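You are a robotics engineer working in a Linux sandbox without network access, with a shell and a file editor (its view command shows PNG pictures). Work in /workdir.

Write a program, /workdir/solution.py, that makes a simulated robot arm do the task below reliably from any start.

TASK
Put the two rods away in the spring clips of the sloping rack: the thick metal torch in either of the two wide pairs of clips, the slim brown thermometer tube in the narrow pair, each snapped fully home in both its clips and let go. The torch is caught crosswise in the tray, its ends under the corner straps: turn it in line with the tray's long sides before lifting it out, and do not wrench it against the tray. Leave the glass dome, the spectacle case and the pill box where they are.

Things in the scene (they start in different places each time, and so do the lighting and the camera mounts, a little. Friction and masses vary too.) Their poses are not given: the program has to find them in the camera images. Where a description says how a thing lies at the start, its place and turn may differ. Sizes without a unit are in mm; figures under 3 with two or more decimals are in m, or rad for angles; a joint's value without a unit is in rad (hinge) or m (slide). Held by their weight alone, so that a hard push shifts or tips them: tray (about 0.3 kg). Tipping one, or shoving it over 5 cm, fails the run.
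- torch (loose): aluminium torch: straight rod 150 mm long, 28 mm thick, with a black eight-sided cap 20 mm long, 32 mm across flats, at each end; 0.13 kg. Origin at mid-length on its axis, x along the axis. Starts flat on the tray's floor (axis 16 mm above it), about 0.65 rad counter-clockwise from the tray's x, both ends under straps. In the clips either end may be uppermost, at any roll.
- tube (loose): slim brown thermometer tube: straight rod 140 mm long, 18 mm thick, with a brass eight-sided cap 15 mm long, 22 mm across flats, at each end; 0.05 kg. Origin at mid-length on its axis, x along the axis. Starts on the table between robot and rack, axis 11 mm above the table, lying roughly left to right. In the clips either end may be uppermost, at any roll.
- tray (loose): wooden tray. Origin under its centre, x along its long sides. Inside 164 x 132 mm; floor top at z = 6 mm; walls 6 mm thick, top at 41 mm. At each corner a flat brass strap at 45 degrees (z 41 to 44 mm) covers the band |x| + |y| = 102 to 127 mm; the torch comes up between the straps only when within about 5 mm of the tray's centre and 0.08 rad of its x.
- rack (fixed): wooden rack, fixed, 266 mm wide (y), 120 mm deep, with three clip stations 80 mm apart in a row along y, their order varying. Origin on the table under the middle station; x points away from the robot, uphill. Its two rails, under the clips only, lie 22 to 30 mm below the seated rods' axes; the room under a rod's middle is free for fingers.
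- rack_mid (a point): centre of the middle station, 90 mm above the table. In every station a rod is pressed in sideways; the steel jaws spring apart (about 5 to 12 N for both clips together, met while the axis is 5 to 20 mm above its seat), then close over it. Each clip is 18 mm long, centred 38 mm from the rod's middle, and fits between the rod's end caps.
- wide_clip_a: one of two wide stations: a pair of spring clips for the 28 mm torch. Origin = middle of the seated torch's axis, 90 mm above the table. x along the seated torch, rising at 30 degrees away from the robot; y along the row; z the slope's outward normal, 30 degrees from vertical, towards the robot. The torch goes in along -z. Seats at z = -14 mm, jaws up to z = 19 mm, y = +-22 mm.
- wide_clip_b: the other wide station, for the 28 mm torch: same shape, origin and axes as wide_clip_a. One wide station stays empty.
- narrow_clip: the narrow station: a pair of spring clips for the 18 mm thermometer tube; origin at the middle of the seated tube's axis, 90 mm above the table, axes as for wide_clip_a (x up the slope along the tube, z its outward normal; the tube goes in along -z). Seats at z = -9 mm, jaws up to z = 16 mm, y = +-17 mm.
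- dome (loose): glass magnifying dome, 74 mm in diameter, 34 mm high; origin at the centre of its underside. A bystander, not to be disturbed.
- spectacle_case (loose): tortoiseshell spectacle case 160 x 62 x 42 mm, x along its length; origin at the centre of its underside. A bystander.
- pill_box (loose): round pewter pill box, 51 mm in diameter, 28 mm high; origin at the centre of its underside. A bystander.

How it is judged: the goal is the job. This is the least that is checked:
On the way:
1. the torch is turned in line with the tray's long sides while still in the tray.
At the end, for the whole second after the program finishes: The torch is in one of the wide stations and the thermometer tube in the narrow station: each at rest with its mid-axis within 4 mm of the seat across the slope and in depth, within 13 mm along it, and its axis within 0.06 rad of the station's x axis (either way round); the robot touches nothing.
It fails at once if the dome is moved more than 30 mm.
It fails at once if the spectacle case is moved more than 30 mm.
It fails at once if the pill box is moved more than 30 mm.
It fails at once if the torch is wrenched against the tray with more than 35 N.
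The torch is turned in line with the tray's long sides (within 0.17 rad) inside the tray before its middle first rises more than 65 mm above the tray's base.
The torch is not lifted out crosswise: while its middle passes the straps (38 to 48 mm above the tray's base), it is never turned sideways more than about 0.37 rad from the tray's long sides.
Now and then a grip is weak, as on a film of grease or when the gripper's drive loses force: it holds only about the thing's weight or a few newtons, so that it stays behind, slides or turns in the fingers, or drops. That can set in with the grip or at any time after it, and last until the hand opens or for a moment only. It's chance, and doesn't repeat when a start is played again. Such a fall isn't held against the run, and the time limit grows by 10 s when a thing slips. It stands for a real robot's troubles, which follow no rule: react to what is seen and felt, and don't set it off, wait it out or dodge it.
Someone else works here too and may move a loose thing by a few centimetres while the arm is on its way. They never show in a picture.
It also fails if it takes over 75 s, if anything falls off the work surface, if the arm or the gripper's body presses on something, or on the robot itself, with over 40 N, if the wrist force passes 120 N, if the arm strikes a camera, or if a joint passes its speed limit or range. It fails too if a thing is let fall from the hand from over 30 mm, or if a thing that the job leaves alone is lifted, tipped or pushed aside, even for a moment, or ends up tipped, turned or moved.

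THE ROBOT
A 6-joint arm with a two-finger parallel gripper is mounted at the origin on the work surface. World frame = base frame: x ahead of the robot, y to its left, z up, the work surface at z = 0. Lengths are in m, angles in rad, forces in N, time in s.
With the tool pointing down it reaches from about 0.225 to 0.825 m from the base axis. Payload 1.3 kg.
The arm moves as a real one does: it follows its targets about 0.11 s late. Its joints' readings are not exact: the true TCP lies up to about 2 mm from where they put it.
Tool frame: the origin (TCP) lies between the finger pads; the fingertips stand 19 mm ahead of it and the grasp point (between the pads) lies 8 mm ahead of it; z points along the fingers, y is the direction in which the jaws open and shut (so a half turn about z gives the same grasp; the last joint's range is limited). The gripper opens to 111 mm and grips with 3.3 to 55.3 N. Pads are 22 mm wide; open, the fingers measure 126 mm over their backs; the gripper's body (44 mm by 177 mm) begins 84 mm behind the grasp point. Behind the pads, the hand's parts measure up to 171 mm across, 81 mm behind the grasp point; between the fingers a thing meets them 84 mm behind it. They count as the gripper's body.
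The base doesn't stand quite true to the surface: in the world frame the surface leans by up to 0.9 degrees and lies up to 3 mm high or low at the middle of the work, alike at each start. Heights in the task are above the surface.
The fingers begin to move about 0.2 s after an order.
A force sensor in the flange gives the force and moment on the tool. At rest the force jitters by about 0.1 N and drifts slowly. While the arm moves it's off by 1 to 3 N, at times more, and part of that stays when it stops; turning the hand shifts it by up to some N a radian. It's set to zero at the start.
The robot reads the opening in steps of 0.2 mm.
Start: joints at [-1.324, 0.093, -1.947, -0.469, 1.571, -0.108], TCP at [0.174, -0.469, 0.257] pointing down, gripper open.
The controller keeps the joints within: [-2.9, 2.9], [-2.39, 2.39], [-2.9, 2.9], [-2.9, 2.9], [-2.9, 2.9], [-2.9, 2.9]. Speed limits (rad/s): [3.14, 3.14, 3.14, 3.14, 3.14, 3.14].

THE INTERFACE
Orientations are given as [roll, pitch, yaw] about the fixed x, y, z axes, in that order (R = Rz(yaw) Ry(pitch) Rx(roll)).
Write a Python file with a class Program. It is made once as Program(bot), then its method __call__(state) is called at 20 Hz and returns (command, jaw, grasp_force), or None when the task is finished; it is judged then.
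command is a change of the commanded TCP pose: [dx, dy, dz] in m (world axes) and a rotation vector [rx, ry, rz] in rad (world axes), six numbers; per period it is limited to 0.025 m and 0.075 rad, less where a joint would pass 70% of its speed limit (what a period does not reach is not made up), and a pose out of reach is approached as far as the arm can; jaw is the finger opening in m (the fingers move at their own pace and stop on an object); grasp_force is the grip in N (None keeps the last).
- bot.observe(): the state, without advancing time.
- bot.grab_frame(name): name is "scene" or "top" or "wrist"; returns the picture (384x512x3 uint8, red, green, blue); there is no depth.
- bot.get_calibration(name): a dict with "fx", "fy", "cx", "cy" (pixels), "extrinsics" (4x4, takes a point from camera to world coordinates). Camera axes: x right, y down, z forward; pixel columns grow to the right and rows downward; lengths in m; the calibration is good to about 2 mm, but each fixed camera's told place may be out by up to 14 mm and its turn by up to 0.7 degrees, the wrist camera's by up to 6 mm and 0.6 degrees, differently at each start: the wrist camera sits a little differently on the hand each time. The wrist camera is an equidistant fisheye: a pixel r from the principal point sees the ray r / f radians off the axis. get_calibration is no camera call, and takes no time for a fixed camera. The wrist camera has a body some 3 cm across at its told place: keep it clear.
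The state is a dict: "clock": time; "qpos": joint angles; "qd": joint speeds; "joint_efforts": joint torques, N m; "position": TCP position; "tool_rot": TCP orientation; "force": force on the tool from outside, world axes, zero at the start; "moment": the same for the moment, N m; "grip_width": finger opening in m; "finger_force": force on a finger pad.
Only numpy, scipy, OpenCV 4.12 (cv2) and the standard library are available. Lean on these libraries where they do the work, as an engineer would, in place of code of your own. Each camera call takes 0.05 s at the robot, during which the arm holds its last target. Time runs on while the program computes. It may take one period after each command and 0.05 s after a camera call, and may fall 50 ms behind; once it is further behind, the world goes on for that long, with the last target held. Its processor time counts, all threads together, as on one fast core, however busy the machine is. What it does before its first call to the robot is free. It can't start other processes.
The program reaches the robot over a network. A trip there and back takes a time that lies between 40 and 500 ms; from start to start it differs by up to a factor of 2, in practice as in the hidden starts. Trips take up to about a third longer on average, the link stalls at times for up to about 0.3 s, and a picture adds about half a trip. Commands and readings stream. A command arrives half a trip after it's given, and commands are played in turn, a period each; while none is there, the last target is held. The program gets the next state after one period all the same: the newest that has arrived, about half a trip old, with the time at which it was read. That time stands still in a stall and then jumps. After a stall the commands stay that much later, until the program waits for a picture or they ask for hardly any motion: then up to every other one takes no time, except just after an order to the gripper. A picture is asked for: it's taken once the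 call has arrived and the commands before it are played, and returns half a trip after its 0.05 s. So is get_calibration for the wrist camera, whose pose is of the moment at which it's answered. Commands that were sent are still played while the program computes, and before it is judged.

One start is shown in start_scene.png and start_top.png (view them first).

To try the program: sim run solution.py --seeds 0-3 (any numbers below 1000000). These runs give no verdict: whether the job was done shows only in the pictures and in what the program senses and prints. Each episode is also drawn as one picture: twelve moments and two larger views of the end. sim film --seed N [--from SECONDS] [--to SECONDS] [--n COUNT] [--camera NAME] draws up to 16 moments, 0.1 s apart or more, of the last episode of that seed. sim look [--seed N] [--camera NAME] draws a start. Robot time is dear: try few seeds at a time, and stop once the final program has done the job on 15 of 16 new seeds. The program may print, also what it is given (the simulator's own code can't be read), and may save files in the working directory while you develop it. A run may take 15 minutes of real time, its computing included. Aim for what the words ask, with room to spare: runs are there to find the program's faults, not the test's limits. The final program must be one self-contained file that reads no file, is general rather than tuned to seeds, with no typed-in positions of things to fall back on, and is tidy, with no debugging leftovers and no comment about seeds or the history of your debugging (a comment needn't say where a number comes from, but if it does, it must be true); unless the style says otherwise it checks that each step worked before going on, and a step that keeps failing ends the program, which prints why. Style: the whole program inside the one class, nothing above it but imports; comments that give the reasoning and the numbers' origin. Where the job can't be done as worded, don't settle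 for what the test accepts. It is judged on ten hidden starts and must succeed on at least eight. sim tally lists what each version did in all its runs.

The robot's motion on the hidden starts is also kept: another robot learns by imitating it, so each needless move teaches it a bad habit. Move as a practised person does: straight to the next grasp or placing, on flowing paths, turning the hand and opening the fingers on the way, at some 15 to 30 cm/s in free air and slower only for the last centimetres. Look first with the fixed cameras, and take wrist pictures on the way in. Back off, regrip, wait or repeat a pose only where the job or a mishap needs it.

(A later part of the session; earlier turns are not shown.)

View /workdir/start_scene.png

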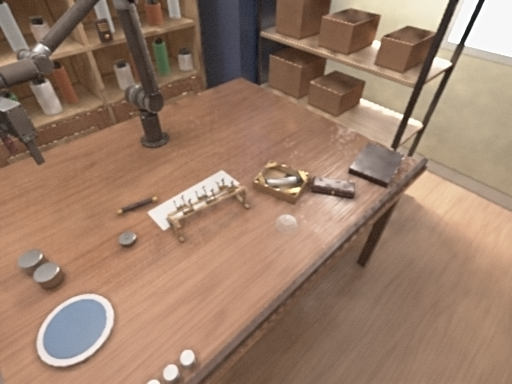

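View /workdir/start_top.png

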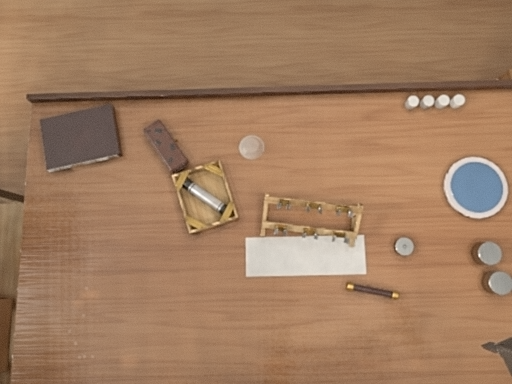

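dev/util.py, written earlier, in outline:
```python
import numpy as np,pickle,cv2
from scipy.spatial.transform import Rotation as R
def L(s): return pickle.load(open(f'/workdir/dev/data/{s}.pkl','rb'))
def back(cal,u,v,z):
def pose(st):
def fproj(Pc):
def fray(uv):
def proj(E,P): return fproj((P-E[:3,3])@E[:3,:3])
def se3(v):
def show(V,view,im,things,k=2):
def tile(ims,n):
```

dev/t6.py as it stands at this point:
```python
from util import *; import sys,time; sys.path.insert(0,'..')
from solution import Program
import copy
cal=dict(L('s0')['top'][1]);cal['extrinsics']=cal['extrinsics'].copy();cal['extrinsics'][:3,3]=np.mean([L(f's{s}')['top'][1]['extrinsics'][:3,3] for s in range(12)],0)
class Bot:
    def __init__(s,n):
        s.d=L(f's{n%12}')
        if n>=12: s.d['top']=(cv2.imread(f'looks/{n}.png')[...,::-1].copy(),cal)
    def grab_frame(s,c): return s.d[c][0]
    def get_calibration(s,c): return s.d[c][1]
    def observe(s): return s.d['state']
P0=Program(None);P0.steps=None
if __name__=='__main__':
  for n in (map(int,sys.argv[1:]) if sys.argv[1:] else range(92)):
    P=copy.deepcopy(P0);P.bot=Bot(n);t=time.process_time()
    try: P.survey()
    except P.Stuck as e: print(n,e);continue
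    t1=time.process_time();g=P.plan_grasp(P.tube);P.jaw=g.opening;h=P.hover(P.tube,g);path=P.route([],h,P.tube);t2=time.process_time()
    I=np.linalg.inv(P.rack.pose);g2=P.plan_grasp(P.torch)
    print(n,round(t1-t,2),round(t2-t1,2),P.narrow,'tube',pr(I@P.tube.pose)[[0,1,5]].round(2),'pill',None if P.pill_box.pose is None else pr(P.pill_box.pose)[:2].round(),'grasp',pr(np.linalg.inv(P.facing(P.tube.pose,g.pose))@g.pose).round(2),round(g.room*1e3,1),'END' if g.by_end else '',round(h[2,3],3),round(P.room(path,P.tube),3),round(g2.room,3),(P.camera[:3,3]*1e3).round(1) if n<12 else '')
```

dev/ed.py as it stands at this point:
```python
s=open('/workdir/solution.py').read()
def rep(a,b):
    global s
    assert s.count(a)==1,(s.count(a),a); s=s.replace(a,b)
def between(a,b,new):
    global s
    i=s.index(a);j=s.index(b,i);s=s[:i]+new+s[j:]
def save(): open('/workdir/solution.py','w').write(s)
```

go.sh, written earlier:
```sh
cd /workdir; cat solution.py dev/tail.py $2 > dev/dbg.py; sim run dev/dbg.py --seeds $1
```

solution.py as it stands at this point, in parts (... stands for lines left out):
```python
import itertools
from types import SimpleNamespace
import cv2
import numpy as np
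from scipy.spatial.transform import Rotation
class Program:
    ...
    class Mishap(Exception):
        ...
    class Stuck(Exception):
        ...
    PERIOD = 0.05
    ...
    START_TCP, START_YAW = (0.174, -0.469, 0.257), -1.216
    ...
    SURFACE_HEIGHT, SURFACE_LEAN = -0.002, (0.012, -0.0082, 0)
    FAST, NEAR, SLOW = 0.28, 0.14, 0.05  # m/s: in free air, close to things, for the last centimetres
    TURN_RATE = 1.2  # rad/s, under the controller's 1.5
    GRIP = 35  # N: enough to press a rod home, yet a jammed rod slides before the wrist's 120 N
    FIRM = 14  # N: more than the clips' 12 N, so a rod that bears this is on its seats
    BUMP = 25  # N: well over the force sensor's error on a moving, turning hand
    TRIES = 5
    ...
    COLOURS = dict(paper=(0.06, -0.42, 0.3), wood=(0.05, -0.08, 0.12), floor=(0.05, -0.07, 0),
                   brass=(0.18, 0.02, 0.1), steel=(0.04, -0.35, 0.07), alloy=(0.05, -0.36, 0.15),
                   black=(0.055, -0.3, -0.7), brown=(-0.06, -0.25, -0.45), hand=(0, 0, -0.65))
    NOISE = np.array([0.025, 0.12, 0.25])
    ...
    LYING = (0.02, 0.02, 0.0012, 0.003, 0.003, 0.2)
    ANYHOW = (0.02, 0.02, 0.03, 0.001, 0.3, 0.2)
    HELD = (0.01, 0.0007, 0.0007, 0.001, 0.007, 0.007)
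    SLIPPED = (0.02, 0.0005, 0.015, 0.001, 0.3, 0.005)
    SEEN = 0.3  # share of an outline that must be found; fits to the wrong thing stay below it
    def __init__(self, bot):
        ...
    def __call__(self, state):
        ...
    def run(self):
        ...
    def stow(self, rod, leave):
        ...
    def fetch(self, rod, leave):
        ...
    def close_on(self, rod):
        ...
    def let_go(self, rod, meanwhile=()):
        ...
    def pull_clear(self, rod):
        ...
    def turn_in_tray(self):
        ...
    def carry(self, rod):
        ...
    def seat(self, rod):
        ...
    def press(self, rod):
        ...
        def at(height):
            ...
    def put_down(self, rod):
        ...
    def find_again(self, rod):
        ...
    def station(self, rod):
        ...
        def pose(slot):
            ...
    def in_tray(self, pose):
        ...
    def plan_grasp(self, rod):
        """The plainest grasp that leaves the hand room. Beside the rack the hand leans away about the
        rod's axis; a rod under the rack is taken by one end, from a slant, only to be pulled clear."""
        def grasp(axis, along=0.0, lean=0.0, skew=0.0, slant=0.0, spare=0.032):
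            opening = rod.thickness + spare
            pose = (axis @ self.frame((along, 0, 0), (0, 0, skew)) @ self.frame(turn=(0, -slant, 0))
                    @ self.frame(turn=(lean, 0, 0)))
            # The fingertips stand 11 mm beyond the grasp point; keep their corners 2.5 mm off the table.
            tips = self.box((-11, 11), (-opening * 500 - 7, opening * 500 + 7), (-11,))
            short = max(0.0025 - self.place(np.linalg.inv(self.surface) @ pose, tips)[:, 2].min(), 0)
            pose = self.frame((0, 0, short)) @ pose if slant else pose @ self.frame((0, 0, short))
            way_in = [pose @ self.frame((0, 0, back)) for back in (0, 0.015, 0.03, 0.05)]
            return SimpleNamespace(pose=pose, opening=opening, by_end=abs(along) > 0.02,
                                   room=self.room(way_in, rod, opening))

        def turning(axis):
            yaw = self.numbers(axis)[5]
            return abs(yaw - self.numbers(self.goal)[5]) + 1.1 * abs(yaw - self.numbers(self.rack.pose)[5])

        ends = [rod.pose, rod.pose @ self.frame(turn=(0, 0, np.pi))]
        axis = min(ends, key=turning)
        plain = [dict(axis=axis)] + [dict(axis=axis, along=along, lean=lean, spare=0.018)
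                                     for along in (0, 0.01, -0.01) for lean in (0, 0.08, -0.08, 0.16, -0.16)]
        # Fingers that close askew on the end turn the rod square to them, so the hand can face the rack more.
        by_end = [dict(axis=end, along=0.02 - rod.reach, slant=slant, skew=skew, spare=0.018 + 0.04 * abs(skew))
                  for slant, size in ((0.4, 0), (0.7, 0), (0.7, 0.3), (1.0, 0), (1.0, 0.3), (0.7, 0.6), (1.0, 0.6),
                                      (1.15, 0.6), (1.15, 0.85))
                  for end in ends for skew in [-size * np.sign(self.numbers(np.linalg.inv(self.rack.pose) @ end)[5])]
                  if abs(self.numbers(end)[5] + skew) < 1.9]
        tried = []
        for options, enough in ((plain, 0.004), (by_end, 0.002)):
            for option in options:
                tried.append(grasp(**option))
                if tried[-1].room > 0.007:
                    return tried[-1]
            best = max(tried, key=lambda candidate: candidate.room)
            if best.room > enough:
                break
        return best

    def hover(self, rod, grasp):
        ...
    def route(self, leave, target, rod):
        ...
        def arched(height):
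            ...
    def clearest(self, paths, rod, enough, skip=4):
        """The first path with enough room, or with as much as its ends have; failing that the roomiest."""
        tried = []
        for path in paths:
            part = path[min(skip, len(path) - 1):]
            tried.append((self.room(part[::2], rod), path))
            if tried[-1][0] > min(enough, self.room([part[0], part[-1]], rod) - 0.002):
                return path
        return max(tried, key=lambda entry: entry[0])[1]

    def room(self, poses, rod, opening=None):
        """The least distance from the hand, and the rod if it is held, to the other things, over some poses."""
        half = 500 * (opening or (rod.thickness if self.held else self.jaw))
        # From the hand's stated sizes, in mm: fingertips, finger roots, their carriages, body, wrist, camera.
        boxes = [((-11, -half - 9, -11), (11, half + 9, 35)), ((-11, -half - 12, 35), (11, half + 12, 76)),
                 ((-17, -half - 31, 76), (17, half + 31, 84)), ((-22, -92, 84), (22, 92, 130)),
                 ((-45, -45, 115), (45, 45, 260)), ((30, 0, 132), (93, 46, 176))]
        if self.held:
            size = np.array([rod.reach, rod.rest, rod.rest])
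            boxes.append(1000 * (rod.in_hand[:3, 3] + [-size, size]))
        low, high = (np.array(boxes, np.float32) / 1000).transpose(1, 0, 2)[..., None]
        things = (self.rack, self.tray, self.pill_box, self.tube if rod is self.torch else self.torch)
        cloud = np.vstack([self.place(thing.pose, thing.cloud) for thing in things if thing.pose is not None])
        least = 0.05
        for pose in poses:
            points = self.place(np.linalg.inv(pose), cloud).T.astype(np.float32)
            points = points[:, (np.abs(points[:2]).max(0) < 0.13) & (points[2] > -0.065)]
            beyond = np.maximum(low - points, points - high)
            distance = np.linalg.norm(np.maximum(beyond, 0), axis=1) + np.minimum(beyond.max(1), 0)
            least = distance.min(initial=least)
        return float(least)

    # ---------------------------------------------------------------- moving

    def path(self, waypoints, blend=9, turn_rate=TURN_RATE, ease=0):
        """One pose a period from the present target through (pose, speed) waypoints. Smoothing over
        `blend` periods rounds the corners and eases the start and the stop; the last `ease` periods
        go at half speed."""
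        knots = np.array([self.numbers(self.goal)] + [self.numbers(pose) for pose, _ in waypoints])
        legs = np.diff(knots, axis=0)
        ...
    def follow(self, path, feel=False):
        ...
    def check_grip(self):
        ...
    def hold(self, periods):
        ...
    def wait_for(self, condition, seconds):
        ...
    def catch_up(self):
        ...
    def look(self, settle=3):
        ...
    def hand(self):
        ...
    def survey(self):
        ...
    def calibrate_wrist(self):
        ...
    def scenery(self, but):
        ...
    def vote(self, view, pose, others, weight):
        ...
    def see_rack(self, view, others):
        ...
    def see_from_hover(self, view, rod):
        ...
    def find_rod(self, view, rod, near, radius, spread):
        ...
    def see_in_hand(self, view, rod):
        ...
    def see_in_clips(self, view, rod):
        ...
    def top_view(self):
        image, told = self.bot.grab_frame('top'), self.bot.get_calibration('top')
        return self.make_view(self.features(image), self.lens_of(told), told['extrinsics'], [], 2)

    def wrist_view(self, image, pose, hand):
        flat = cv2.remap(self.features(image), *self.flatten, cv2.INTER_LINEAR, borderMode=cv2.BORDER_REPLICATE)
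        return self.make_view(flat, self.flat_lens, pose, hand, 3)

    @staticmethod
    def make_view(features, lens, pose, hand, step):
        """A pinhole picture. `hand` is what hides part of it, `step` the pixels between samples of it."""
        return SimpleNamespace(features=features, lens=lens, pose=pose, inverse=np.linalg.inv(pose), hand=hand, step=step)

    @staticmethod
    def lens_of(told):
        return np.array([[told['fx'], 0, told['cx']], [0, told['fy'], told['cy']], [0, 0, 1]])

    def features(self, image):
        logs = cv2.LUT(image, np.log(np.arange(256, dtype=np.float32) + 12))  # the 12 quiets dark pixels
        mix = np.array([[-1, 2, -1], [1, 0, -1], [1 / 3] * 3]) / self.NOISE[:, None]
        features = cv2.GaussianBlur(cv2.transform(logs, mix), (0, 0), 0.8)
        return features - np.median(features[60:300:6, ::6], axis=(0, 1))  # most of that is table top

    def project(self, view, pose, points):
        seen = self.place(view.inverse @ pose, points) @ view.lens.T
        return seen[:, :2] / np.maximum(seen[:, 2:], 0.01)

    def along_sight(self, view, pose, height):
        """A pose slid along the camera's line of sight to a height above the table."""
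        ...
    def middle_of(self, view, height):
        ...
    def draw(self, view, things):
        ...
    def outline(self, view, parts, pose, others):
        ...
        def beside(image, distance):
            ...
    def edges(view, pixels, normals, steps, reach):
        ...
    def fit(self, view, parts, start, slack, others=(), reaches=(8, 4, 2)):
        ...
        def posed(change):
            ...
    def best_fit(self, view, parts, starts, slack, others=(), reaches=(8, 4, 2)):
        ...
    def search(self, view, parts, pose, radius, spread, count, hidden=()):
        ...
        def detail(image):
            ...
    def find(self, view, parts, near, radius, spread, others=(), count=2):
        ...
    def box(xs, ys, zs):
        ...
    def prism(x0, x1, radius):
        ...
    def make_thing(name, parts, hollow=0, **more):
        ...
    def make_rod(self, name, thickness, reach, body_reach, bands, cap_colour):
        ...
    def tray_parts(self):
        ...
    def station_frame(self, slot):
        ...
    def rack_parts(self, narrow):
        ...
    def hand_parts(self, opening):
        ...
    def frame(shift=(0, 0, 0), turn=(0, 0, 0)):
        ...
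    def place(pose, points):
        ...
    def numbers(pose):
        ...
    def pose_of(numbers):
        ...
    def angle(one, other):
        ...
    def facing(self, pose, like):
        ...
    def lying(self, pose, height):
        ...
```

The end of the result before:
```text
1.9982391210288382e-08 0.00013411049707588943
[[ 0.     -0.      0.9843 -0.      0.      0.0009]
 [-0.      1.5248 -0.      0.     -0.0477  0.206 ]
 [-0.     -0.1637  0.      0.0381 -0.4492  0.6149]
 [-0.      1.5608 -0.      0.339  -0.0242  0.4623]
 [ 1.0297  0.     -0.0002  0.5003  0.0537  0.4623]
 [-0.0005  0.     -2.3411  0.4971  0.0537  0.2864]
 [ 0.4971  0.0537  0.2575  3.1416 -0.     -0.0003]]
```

```bash
cd /workdir/dev; cat > t7.py <<'E'
from util import *
from t6 import *
def fore(H):
    w=H[:3,3]+.213*H[:3,2];az=np.arctan2(w[1],w[0])-np.arcsin(.054/np.hypot(*w[:2]));n=np.array([-np.sin(az),np.cos(az),0]);a=np.cross(n,H[:3,2]);return w-.158*a/np.linalg.norm(a)
for r in ('58_14','55_15'):
    lg=L('run_'+r)['log'];z=[fore(pose(s)@P0.tool_to_hand) for s,_,_ in lg];i=np.argmin([a[2] for a in z]);print(z[i],pr(pose(lg[i][0])@P0.tool_to_hand),lg[i][0]['qpos'])
P=copy.deepcopy(P0);P.bot=Bot(74);P.survey();F=P.frame
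P.rack.pose=P.lying(F((.5444,-.0886,0),(0,0,-.194)),0);P.tube.pose=P.lying(F((.5493,-.0512,0),(0,0,-.875)),.011)
g=P.plan_grasp(P.tube);print(pr(g.pose),g.room)
for b in (0,.012,.03,.05): print(fore(g.pose@F((0,0,b))))
E
python3 t7.py; cd ..; sim film --seed 74 --from 5.3 --to 5.49 --n 2 --camera scene
```

```text
[0.3137 0.0656 0.0536] [525.59  -90.262  19.792   0.     -0.993  -1.123] [ 0.0371  1.1154 -2.1839 -2.278   0.6955  0.8978]
[ 0.3209 -0.0252  0.1939] [559.864 -70.218  88.143   0.013  -0.525  -0.134] [-0.2461  0.6785 -2.2856 -1.914   1.6395 -0.0971]
[517.143 -12.98   19.786   0.027  -1.     -0.598] 0.010423723608255386
[0.2672 0.0753 0.0116]
[0.2581 0.079  0.0187]
[0.2443 0.0844 0.0294]
[0.229  0.09   0.0416]
picture: /workdir/pics/part_1_74.png
```

```bash
cd /workdir/dev; python3 - <<'E'
from ed import *
between("        by_end = [dict","        tried = []\n        for options",'''        slants = sorted(itertools.product((0.4, 0.6, 0.8, 1.0), (0, 0.3, -0.3, 0.6)), key=lambda pair: pair[0] + abs(pair[1]))
        by_end = [dict(axis=end, along=inset - rod.reach, slant=slant, skew=skew, spare=0.018 + 0.04 * abs(skew))
                  for inset in (0.02, 0.01) for slant, skew in slants + [(a, -b) for a, b in slants if b > 0.5]
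                  for end in ends if abs(self.numbers(np.linalg.inv(self.rack.pose) @ end)[5]) < 1.75]
''')
rep('''            points = self.place(np.linalg.inv(pose), cloud).T''','''            # A slanting hand brings the forearm's end down; it is some 45 mm in radius, and longer sideways.
            forearm = self.forearm_end(pose)
            least = min(least, forearm[2] - 0.045)
            if forearm[2] < 0.12:
                least = min(least, np.linalg.norm(cloud - forearm, axis=1).min() - 0.075)
            points = self.place(np.linalg.inv(pose), cloud).T''')
rep('''    # ---------------------------------------------------------------- moving
''','''    @staticmethod
    def forearm_end(hand):
        """Fitted to joint readings: the wrist's centre lies 213 mm behind the grasp point and 54 mm beside
        the arm's plane, and the fourth joint 158 mm from it, in that plane and square to the hand."""
        wrist = hand[:3, 3] + 0.213 * hand[:3, 2]
        heading = np.arctan2(wrist[1], wrist[0]) - np.arctan2(0.054, np.hypot(*wrist[:2]))
        link = np.cross((-np.sin(heading), np.cos(heading), 0), hand[:3, 2])
        return wrist - 0.158 * link / np.linalg.norm(link)

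    # ---------------------------------------------------------------- moving
''')
rep("(0, 0.3, -0.3, 0.6)), key=lambda pair: pair[0] + abs(pair[1]))","(0, 0.3, -0.3, 0.6, -0.6)),\n                        key=lambda pair: pair[0] + abs(pair[1]))")
rep("in slants + [(a, -b) for a, b in slants if b > 0.5]","in slants")
save()
E
python3 t7.py;python3 t6.py 11 47 48 71 73 74 89
```

```text
[0.3137 0.0656 0.0536] [525.59  -90.262  19.792   0.     -0.993  -1.123] [ 0.0371  1.1154 -2.1839 -2.278   0.6955  0.8978]
[ 0.3209 -0.0252  0.1939] [559.864 -70.218  88.143   0.013  -0.525  -0.134] [-0.2461  0.6785 -2.2856 -1.914   1.6395 -0.0971]
[517.143 -12.98   20.141   0.021  -0.8    -0.59 ] 0.007671074941754341
[0.2675 0.0639 0.066 ]
[0.2598 0.0669 0.0749]
[0.2483 0.0714 0.0883]
[0.2356 0.0761 0.1032]
11 0.45 0.11 0 tube [-61.46 -68.03   0.9 ] pill [ 357. -272.] grasp [-10.     1.01   6.26  -0.16   0.     0.  ] 7.9  0.12 0.031 0.028 [  75.7  -24.3 -149. ]
47 0.46 0.17 -1 tube [-29.01   2.25  -1.11] pill [ 435. -298.] grasp [-50.05   0.08   6.78   0.    -0.6    0.6 ] 7.2 END 0.12 0.026 0.028 
48 0.46 0.18 1 tube [-47.53  13.05   1.8 ] pill None grasp [-50.08   0.07   7.05  -0.    -0.8    0.3 ] 7.4 END 0.12 0.029 0.028 
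71 0.62 0.36 0 tube [37.52 18.12 -1.32] pill [ 409. -238.] grasp [-60.07   0.06   6.32   0.    -0.4    0.3 ] -5.7 END 0.174 0.037 0.028 
73 0.43 0.26 1 tube [-64.47   7.83   1.5 ] pill None grasp [-49.91  -0.04   6.7   -0.    -1.    -0.3 ] 10.1 END 0.124 0.029 0.028 
74 0.46 0.19 1 tube [ 1.98 37.21 -0.74] pill None grasp [-50.04   0.1    7.04  -0.    -0.8    0.6 ] 8.3 END 0.119 0.036 0.028 
89 0.46 0.12 0 tube [-69.94  -7.96  -1.39] pill [ 423. -275.] grasp [-10.    -1.01   6.25   0.16   0.     0.  ] 6.9  0.121 0.033 0.028
```

```bash
cd /workdir/dev; cat > inj.py <<'E'

_Logged = Program
class Program(_Logged):
    """FAULTS: (rod, phase, delay, kind)"""
    def mark(s,rod,phase):
        for f in list(FAULTS):
            if f[:2]==(rod.name,phase): FAULTS.remove(f); s.fault=[len(s.log)+int(f[2]*20),f[3]]
    def carry(s,rod): s.mark(rod,'carry'); return (yield from super().carry(rod))
    def press(s,rod): s.mark(rod,'press'); return (yield from super().press(rod))
    def __call__(s,state):
        r=super().__call__(state); f=getattr(s,'fault',None)
        if r is None or not f or len(s.log)<f[0]: return r
        if len(s.log)==f[0]: s.p('INJECT',f[1])
        if s.jaw>0: s.fault=None; return r
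        if f[1]=='weak': return r[0],r[1],3.3
        if len(s.log)<f[0]+5: return r[0],state['grip_width']+.008 if s.held is None else s.held.thickness+.008,r[2]
        return r
E
mk(){ (echo "FAULTS=$1"; cat inj.py) > f.py; }
mk "[('tube','press',0,'weak'),('torch','press',0,'weak')]"; bash go.sh 5 dev/f.py
mk "[('tube','carry',0.1,'drop'),('torch','carry',0.2,'drop')]"; bash go.sh 74 dev/f.py
mk "[('tube','carry',1.2,'drop'),('torch','carry',1.0,'drop')]"; bash go.sh 6 dev/f.py
```

```text
seed 5: ran (24.33 s, 0.98 s of it while the program computed)
  peaks (forces smoothed over 0.04 s; joint_speed as a share of its limit): {'wrist_N': 6.98, 'joint_speed': 0.39}
  printed:
    0.34 survey rack (684.7 -50.5 3.1 | 0.011 -0.009 0.125) -1 tube (526.8 -103.2 12.1 | -0.007 -0.013 1.476) tray (507.2 186.1 4.4 | 0.013 -0.006 -0.136) [0.78, 0.51, 0.53, 0.74, 0.0]
    3.52 hover#1 tube (529.5 -96.6 12.1 | 0.000 -0.013 1.464) [0.51, 0.54, 0.54] rack (690.7 -50.1 3.3 | 0.010 -0.010 0.132)
    5.27 closed 0.0174 35.0 (-0.0 0.0 -2.8 | 0.000 0.000 0.000)
    8.19 inhand#2 (2.0 -0.4 -6.2 | 0.000 -0.071 -0.001) [0.55, 0.63] []
    8.19 rack True (688.8 -47.5 5.0 | 0.013 -0.010 0.131) [0.51, 0.46, 0.45] {-1: 2.58, 0: 2.26, 1: 2.23}
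    9.72 press [ 0.5 -0.1  1.4] goal z -6.0 (-2.5 -1.7 -5.1 | -0.002 0.000 -0.001) 3
    10.35 press [ 0.1 -0.5  6.7] goal z -10.0 (0.0 -1.7 -7.6 | -0.005 -0.005 0.000) 3
    10.91 clips#3 [-11.22, -0.66, 0.09, -0.0, 0.01, -0.0] [0.57]
    13.59 hover#4 torch (506.1 193.4 27.1 | 0.000 -0.013 0.485) [0.54, 0.69, 0.22] tray (508.4 194.3 5.5 | 0.013 -0.006 -0.136)
    15.43 closed 0.0273 35.0 (0.0 0.0 -0.0 | 0.000 0.000 0.000)
    17.00 turned (-2.0 0.0 21.4 | -0.005 0.000 0.002) tray moved (0.2 -0.7 0.9 | 0.002 0.000 -0.002) [0.52, 0.6, 0.56, 0.66]
    19.26 inhand#7 (-0.0 -0.3 0.0 | -0.000 -0.000 -0.002) [0.57, 0.57] []
    19.26 rack True (688.1 -46.1 3.0 | 0.012 -0.010 0.133) [0.55, 0.48, 0.52] {-1: 3.69, 0: 3.22, 1: 3.27}
    20.86 press [ 0.5 -3.   6.5] goal z -6.0 (-0.3 -3.2 -4.1 | -0.008 -0.005 -0.002) 3
    21.48 press [ 0.9 -4.4  5.2] goal z -10.0 (-2.9 -1.7 -9.8 | -0.004 0.003 -0.002) 3
    22.03 clips#8 [-7.25, 0.35, 1.63, 0.0, -0.0, -0.0] [0.65]
    Both rods are seated in their clips.
    saved 69_5
seed 5 drawn, picture: /workdir/pics/film_24_5.png
1 run
seed 74: ran (42.38 s, 3.36 s of it while the program computed)
  peaks (forces smoothed over 0.04 s; joint_speed as a share of its limit): {'wrist_N': 23.0, 'joint_speed': 0.71}
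  printed:
    0.33 survey rack (537.0 -107.5 1.3 | 0.013 -0.006 -0.195) 1 tube (547.2 -73.5 12.2 | 0.014 0.004 -0.859) tray (504.1 181.0 4.3 | 0.011 -0.009 0.110) [0.79, 0.54, 0.56, 0.5, 0.59, 0.0]
    3.78 hover#1 tube (548.5 -51.3 12.8 | -0.000 0.004 -0.878) [0.6, 0.49, 0.21] rack (543.4 -88.4 1.8 | 0.015 -0.007 -0.196)
    6.12 closed 0.0208 32.2 (27.9 0.0 -39.5 | 0.000 0.755 0.000)
    9.83 hover#2 tube (435.2 7.7 12.5 | -0.000 0.003 -0.794) [0.63, 0.57, 0.57] rack (545.0 -90.2 2.9 | 0.015 -0.006 -0.199)
    11.66 closed 0.0172 35.0 (0.0 0.0 -3.2 | 0.000 0.000 0.000)
    11.71 INJECT drop
    The tube slipped out of the fingers.
    12.35 lost at (434.9 6.5 60.3 | -0.002 0.008 -0.794)
    13.51 again#3 (432.2 9.8 12.4 | 0.000 0.003 -0.792) [0.53, 0.68, 0.53, 0.65, 0.53, 0.68, 0.11, 0.26]
    14.92 hover#4 tube (431.7 9.8 12.4 | -0.000 0.003 -0.795) [0.53, 0.63, 0.29, 0.65, 0.53, 0.63, 0.11, 0.54] rack (545.0 -90.2 2.9 | 0.015 -0.006 -0.199)
    16.96 closed 0.0172 35.0 (-0.0 0.0 -3.2 | 0.000 0.000 0.000)
    18.96 inhand#5 (-2.5 -0.2 -10.1 | 0.000 -0.064 -0.001) [0.56, 0.72] []
    18.96 rack True (543.4 -88.5 1.2 | 0.014 -0.005 -0.198) [0.52, 0.49, 0.58] {-1: 3.65, 0: 3.52, 1: 4.23}
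    20.43 press [-2.  -0.5  8.7] goal z -6.0 (3.4 -0.7 -4.3 | 0.001 -0.007 -0.003) 35
    21.05 press [-3.7 -0.6 19.3] goal z -10.0 (6.9 -0.7 -5.1 | 0.000 -0.020 -0.002) 35
    21.59 clips#6 [-11.39, -0.24, -1.79, -0.0, 0.01, -0.0] [0.42]
    23.87 hover#7 torch (508.2 205.0 27.0 | -0.000 -0.014 0.759) [0.59, 0.71, 0.6] tray (508.4 205.3 5.3 | 0.011 -0.009 0.097)
    25.68 closed 0.0273 35.0 (0.0 0.0 0.0 | 0.000 0.000 0.000)
    27.27 turned (1.1 -0.9 23.6 | -0.001 -0.000 0.001) tray moved (-0.0 -0.9 0.5 | 0.001 0.000 -0.002) [0.54, 0.62, 0.56, 0.65]
    27.42 INJECT drop
    The torch slipped out of the fingers.
    28.07 lost at (514.7 197.0 91.9 | 0.019 -0.027 0.084)
    29.22 again#10 (514.1 200.8 51.4 | 0.000 -0.246 0.097) [0.2, 0.28, 0.2, 0.28, 0.31, 0.41, 0.4, 0.53]
    30.74 hover#11 torch (509.2 201.6 27.5 | 0.000 -0.009 0.097) [0.48, 0.64, 0.47, 0.51, 0.23, 0.36, 0.21, 0.35] tray (508.4 204.4 5.8 | 0.011 -0.009 0.095)
    32.97 closed 0.0273 35.0 (0.0 0.0 0.0 | 0.000 0.000 0.000)
    35.40 turned (1.6 -1.9 24.2 | 0.001 0.001 -0.003) tray moved (-0.1 0.1 0.1 | 0.002 0.001 0.002) [0.57, 0.36, 0.58, 0.37]
    37.85 inhand#16 (-4.5 -0.0 -0.8 | -0.000 0.004 -0.001) [0.16, 0.07] [0.75]
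    37.85 rack True (542.9 -87.8 1.3 | 0.015 -0.005 -0.198) [0.52, 0.56, 0.64] {-1: 4.69, 0: 4.64, 1: 5.51}
    39.53 press [-4.8  0.1 23.6] goal z -6.0 (8.0 -0.9 1.2 | -0.001 -0.029 -0.001) 35
    40.08 clips#17 [-5.96, -0.53, 2.06, 0.0, -0.0, -0.01] [0.42]
    Both rods are seated in their clips.
    saved 54_9
seed 74 drawn, picture: /workdir/pics/film_25_74.png
1 run
seed 6: ran (35.09 s, 2.67 s of it while the program computed)
  peaks (forces smoothed over 0.04 s; joint_speed as a share of its limit): {'wrist_N': 26.22, 'joint_speed': 0.63}
  printed:
    0.35 survey rack (490.1 -49.0 1.4 | 0.011 -0.010 0.132) -1 tube (373.0 -244.5 9.1 | 0.010 0.011 -1.413) tray (429.2 286.4 4.9 | 0.012 -0.008 -0.053) [0.85, 0.38, 0.49, 0.65, 0.72]
    2.92 rack False (490.1 -49.0 1.4 | 0.011 -0.010 0.132) [0.65, 0.63, 0.72] {-1: 0.46, 0: 0.4, 1: 0.4}
    2.92 hover#1 tube (374.7 -236.3 9.0 | 0.000 0.011 -1.410) [0.48, 0.49] rack (490.1 -49.0 1.4 | 0.011 -0.010 0.132)
    4.65 closed 0.0172 35.0 (0.0 0.0 -3.1 | 0.000 0.000 0.000)
    5.80 INJECT drop
    The tube slipped out of the fingers.
    6.45 lost at (442.3 -164.5 124.2 | 0.001 -0.376 -0.312)
    7.61 again#2 (435.1 -181.1 10.2 | 0.000 -0.001 -0.504) [0.67, 0.7, 0.67, 0.71, 0.67, 0.7, 0.67, 0.69]
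    9.42 hover#3 tube (434.3 -180.7 10.2 | 0.000 -0.001 -0.507) [0.63, 0.64, 0.63, 0.65, 0.62, 0.65, 0.35, 0.45] rack (490.1 -49.0 1.4 | 0.011 -0.010 0.132)
    11.54 closed 0.0174 35.0 (10.0 0.0 -4.3 | 0.000 0.000 0.000)
    13.61 inhand#4 (10.9 0.2 -4.4 | 0.000 -0.000 -0.002) [0.61, 0.65] []
    13.61 rack True (490.7 -43.8 2.1 | 0.014 -0.010 0.113) [0.46, 0.37, 0.39] {-1: 1.37, 0: 1.13, 1: 1.18}
    15.20 press [-5.9  5.3 25.2] goal z -6.0 (-1.5 -0.9 -0.6 | 0.001 -0.014 -0.001) 35
    15.77 clips#5 [-8.86, -0.21, -0.77, 0.0, -0.01, -0.0] [0.56]
    18.74 hover#6 torch (429.6 290.7 27.4 | -0.000 -0.013 0.559) [0.55, 0.62, 0.38] tray (427.8 290.9 4.9 | 0.013 -0.007 -0.080)
    20.52 closed 0.0273 35.0 (0.0 0.0 -0.0 | 0.000 0.000 0.000)
    22.16 turned (0.3 0.2 23.0 | -0.006 -0.006 0.008) tray moved (0.5 -0.6 -0.0 | 0.001 0.001 -0.001) [0.49, 0.68, 0.53, 0.65]
    23.11 INJECT drop
    The torch slipped out of the fingers.
    23.76 lost at (447.0 94.2 152.5 | 0.018 -0.414 0.065)
    24.92 again#9 (447.6 138.1 19.5 | 0.000 -0.008 0.012) [0.69, 0.72, 0.69, 0.72, 0.69, 0.73, 0.16, 0.16]
    26.79 hover#10 torch (447.7 137.1 19.8 | 0.000 -0.008 0.007) [0.72, 0.72, 0.72, 0.59, 0.73, 0.72, 0.25, 0.21] tray (428.2 290.3 4.9 | 0.014 -0.006 -0.081)
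    28.78 closed 0.0273 35.0 (0.0 0.0 -0.0 | 0.000 0.000 0.000)
    30.64 inhand#11 (0.3 0.1 0.0 | -0.000 0.000 0.000) [0.66, 0.66] []
    30.64 rack True (490.0 -42.9 1.2 | 0.012 -0.010 0.111) [0.44, 0.37, 0.41] {-1: 2.25, 0: 1.87, 1: 2.0}
    32.23 press [-5.4 -0.2 24.9] goal z -6.0 (0.7 -1.6 0.7 | -0.009 -0.020 -0.003) 35
    32.79 clips#12 [-8.08, 0.19, 1.85, 0.0, 0.01, 0.0] [0.59]
    Both rods are seated in their clips.
    saved 49_4
seed 6 drawn, picture: /workdir/pics/film_26_6.png
1 run
```

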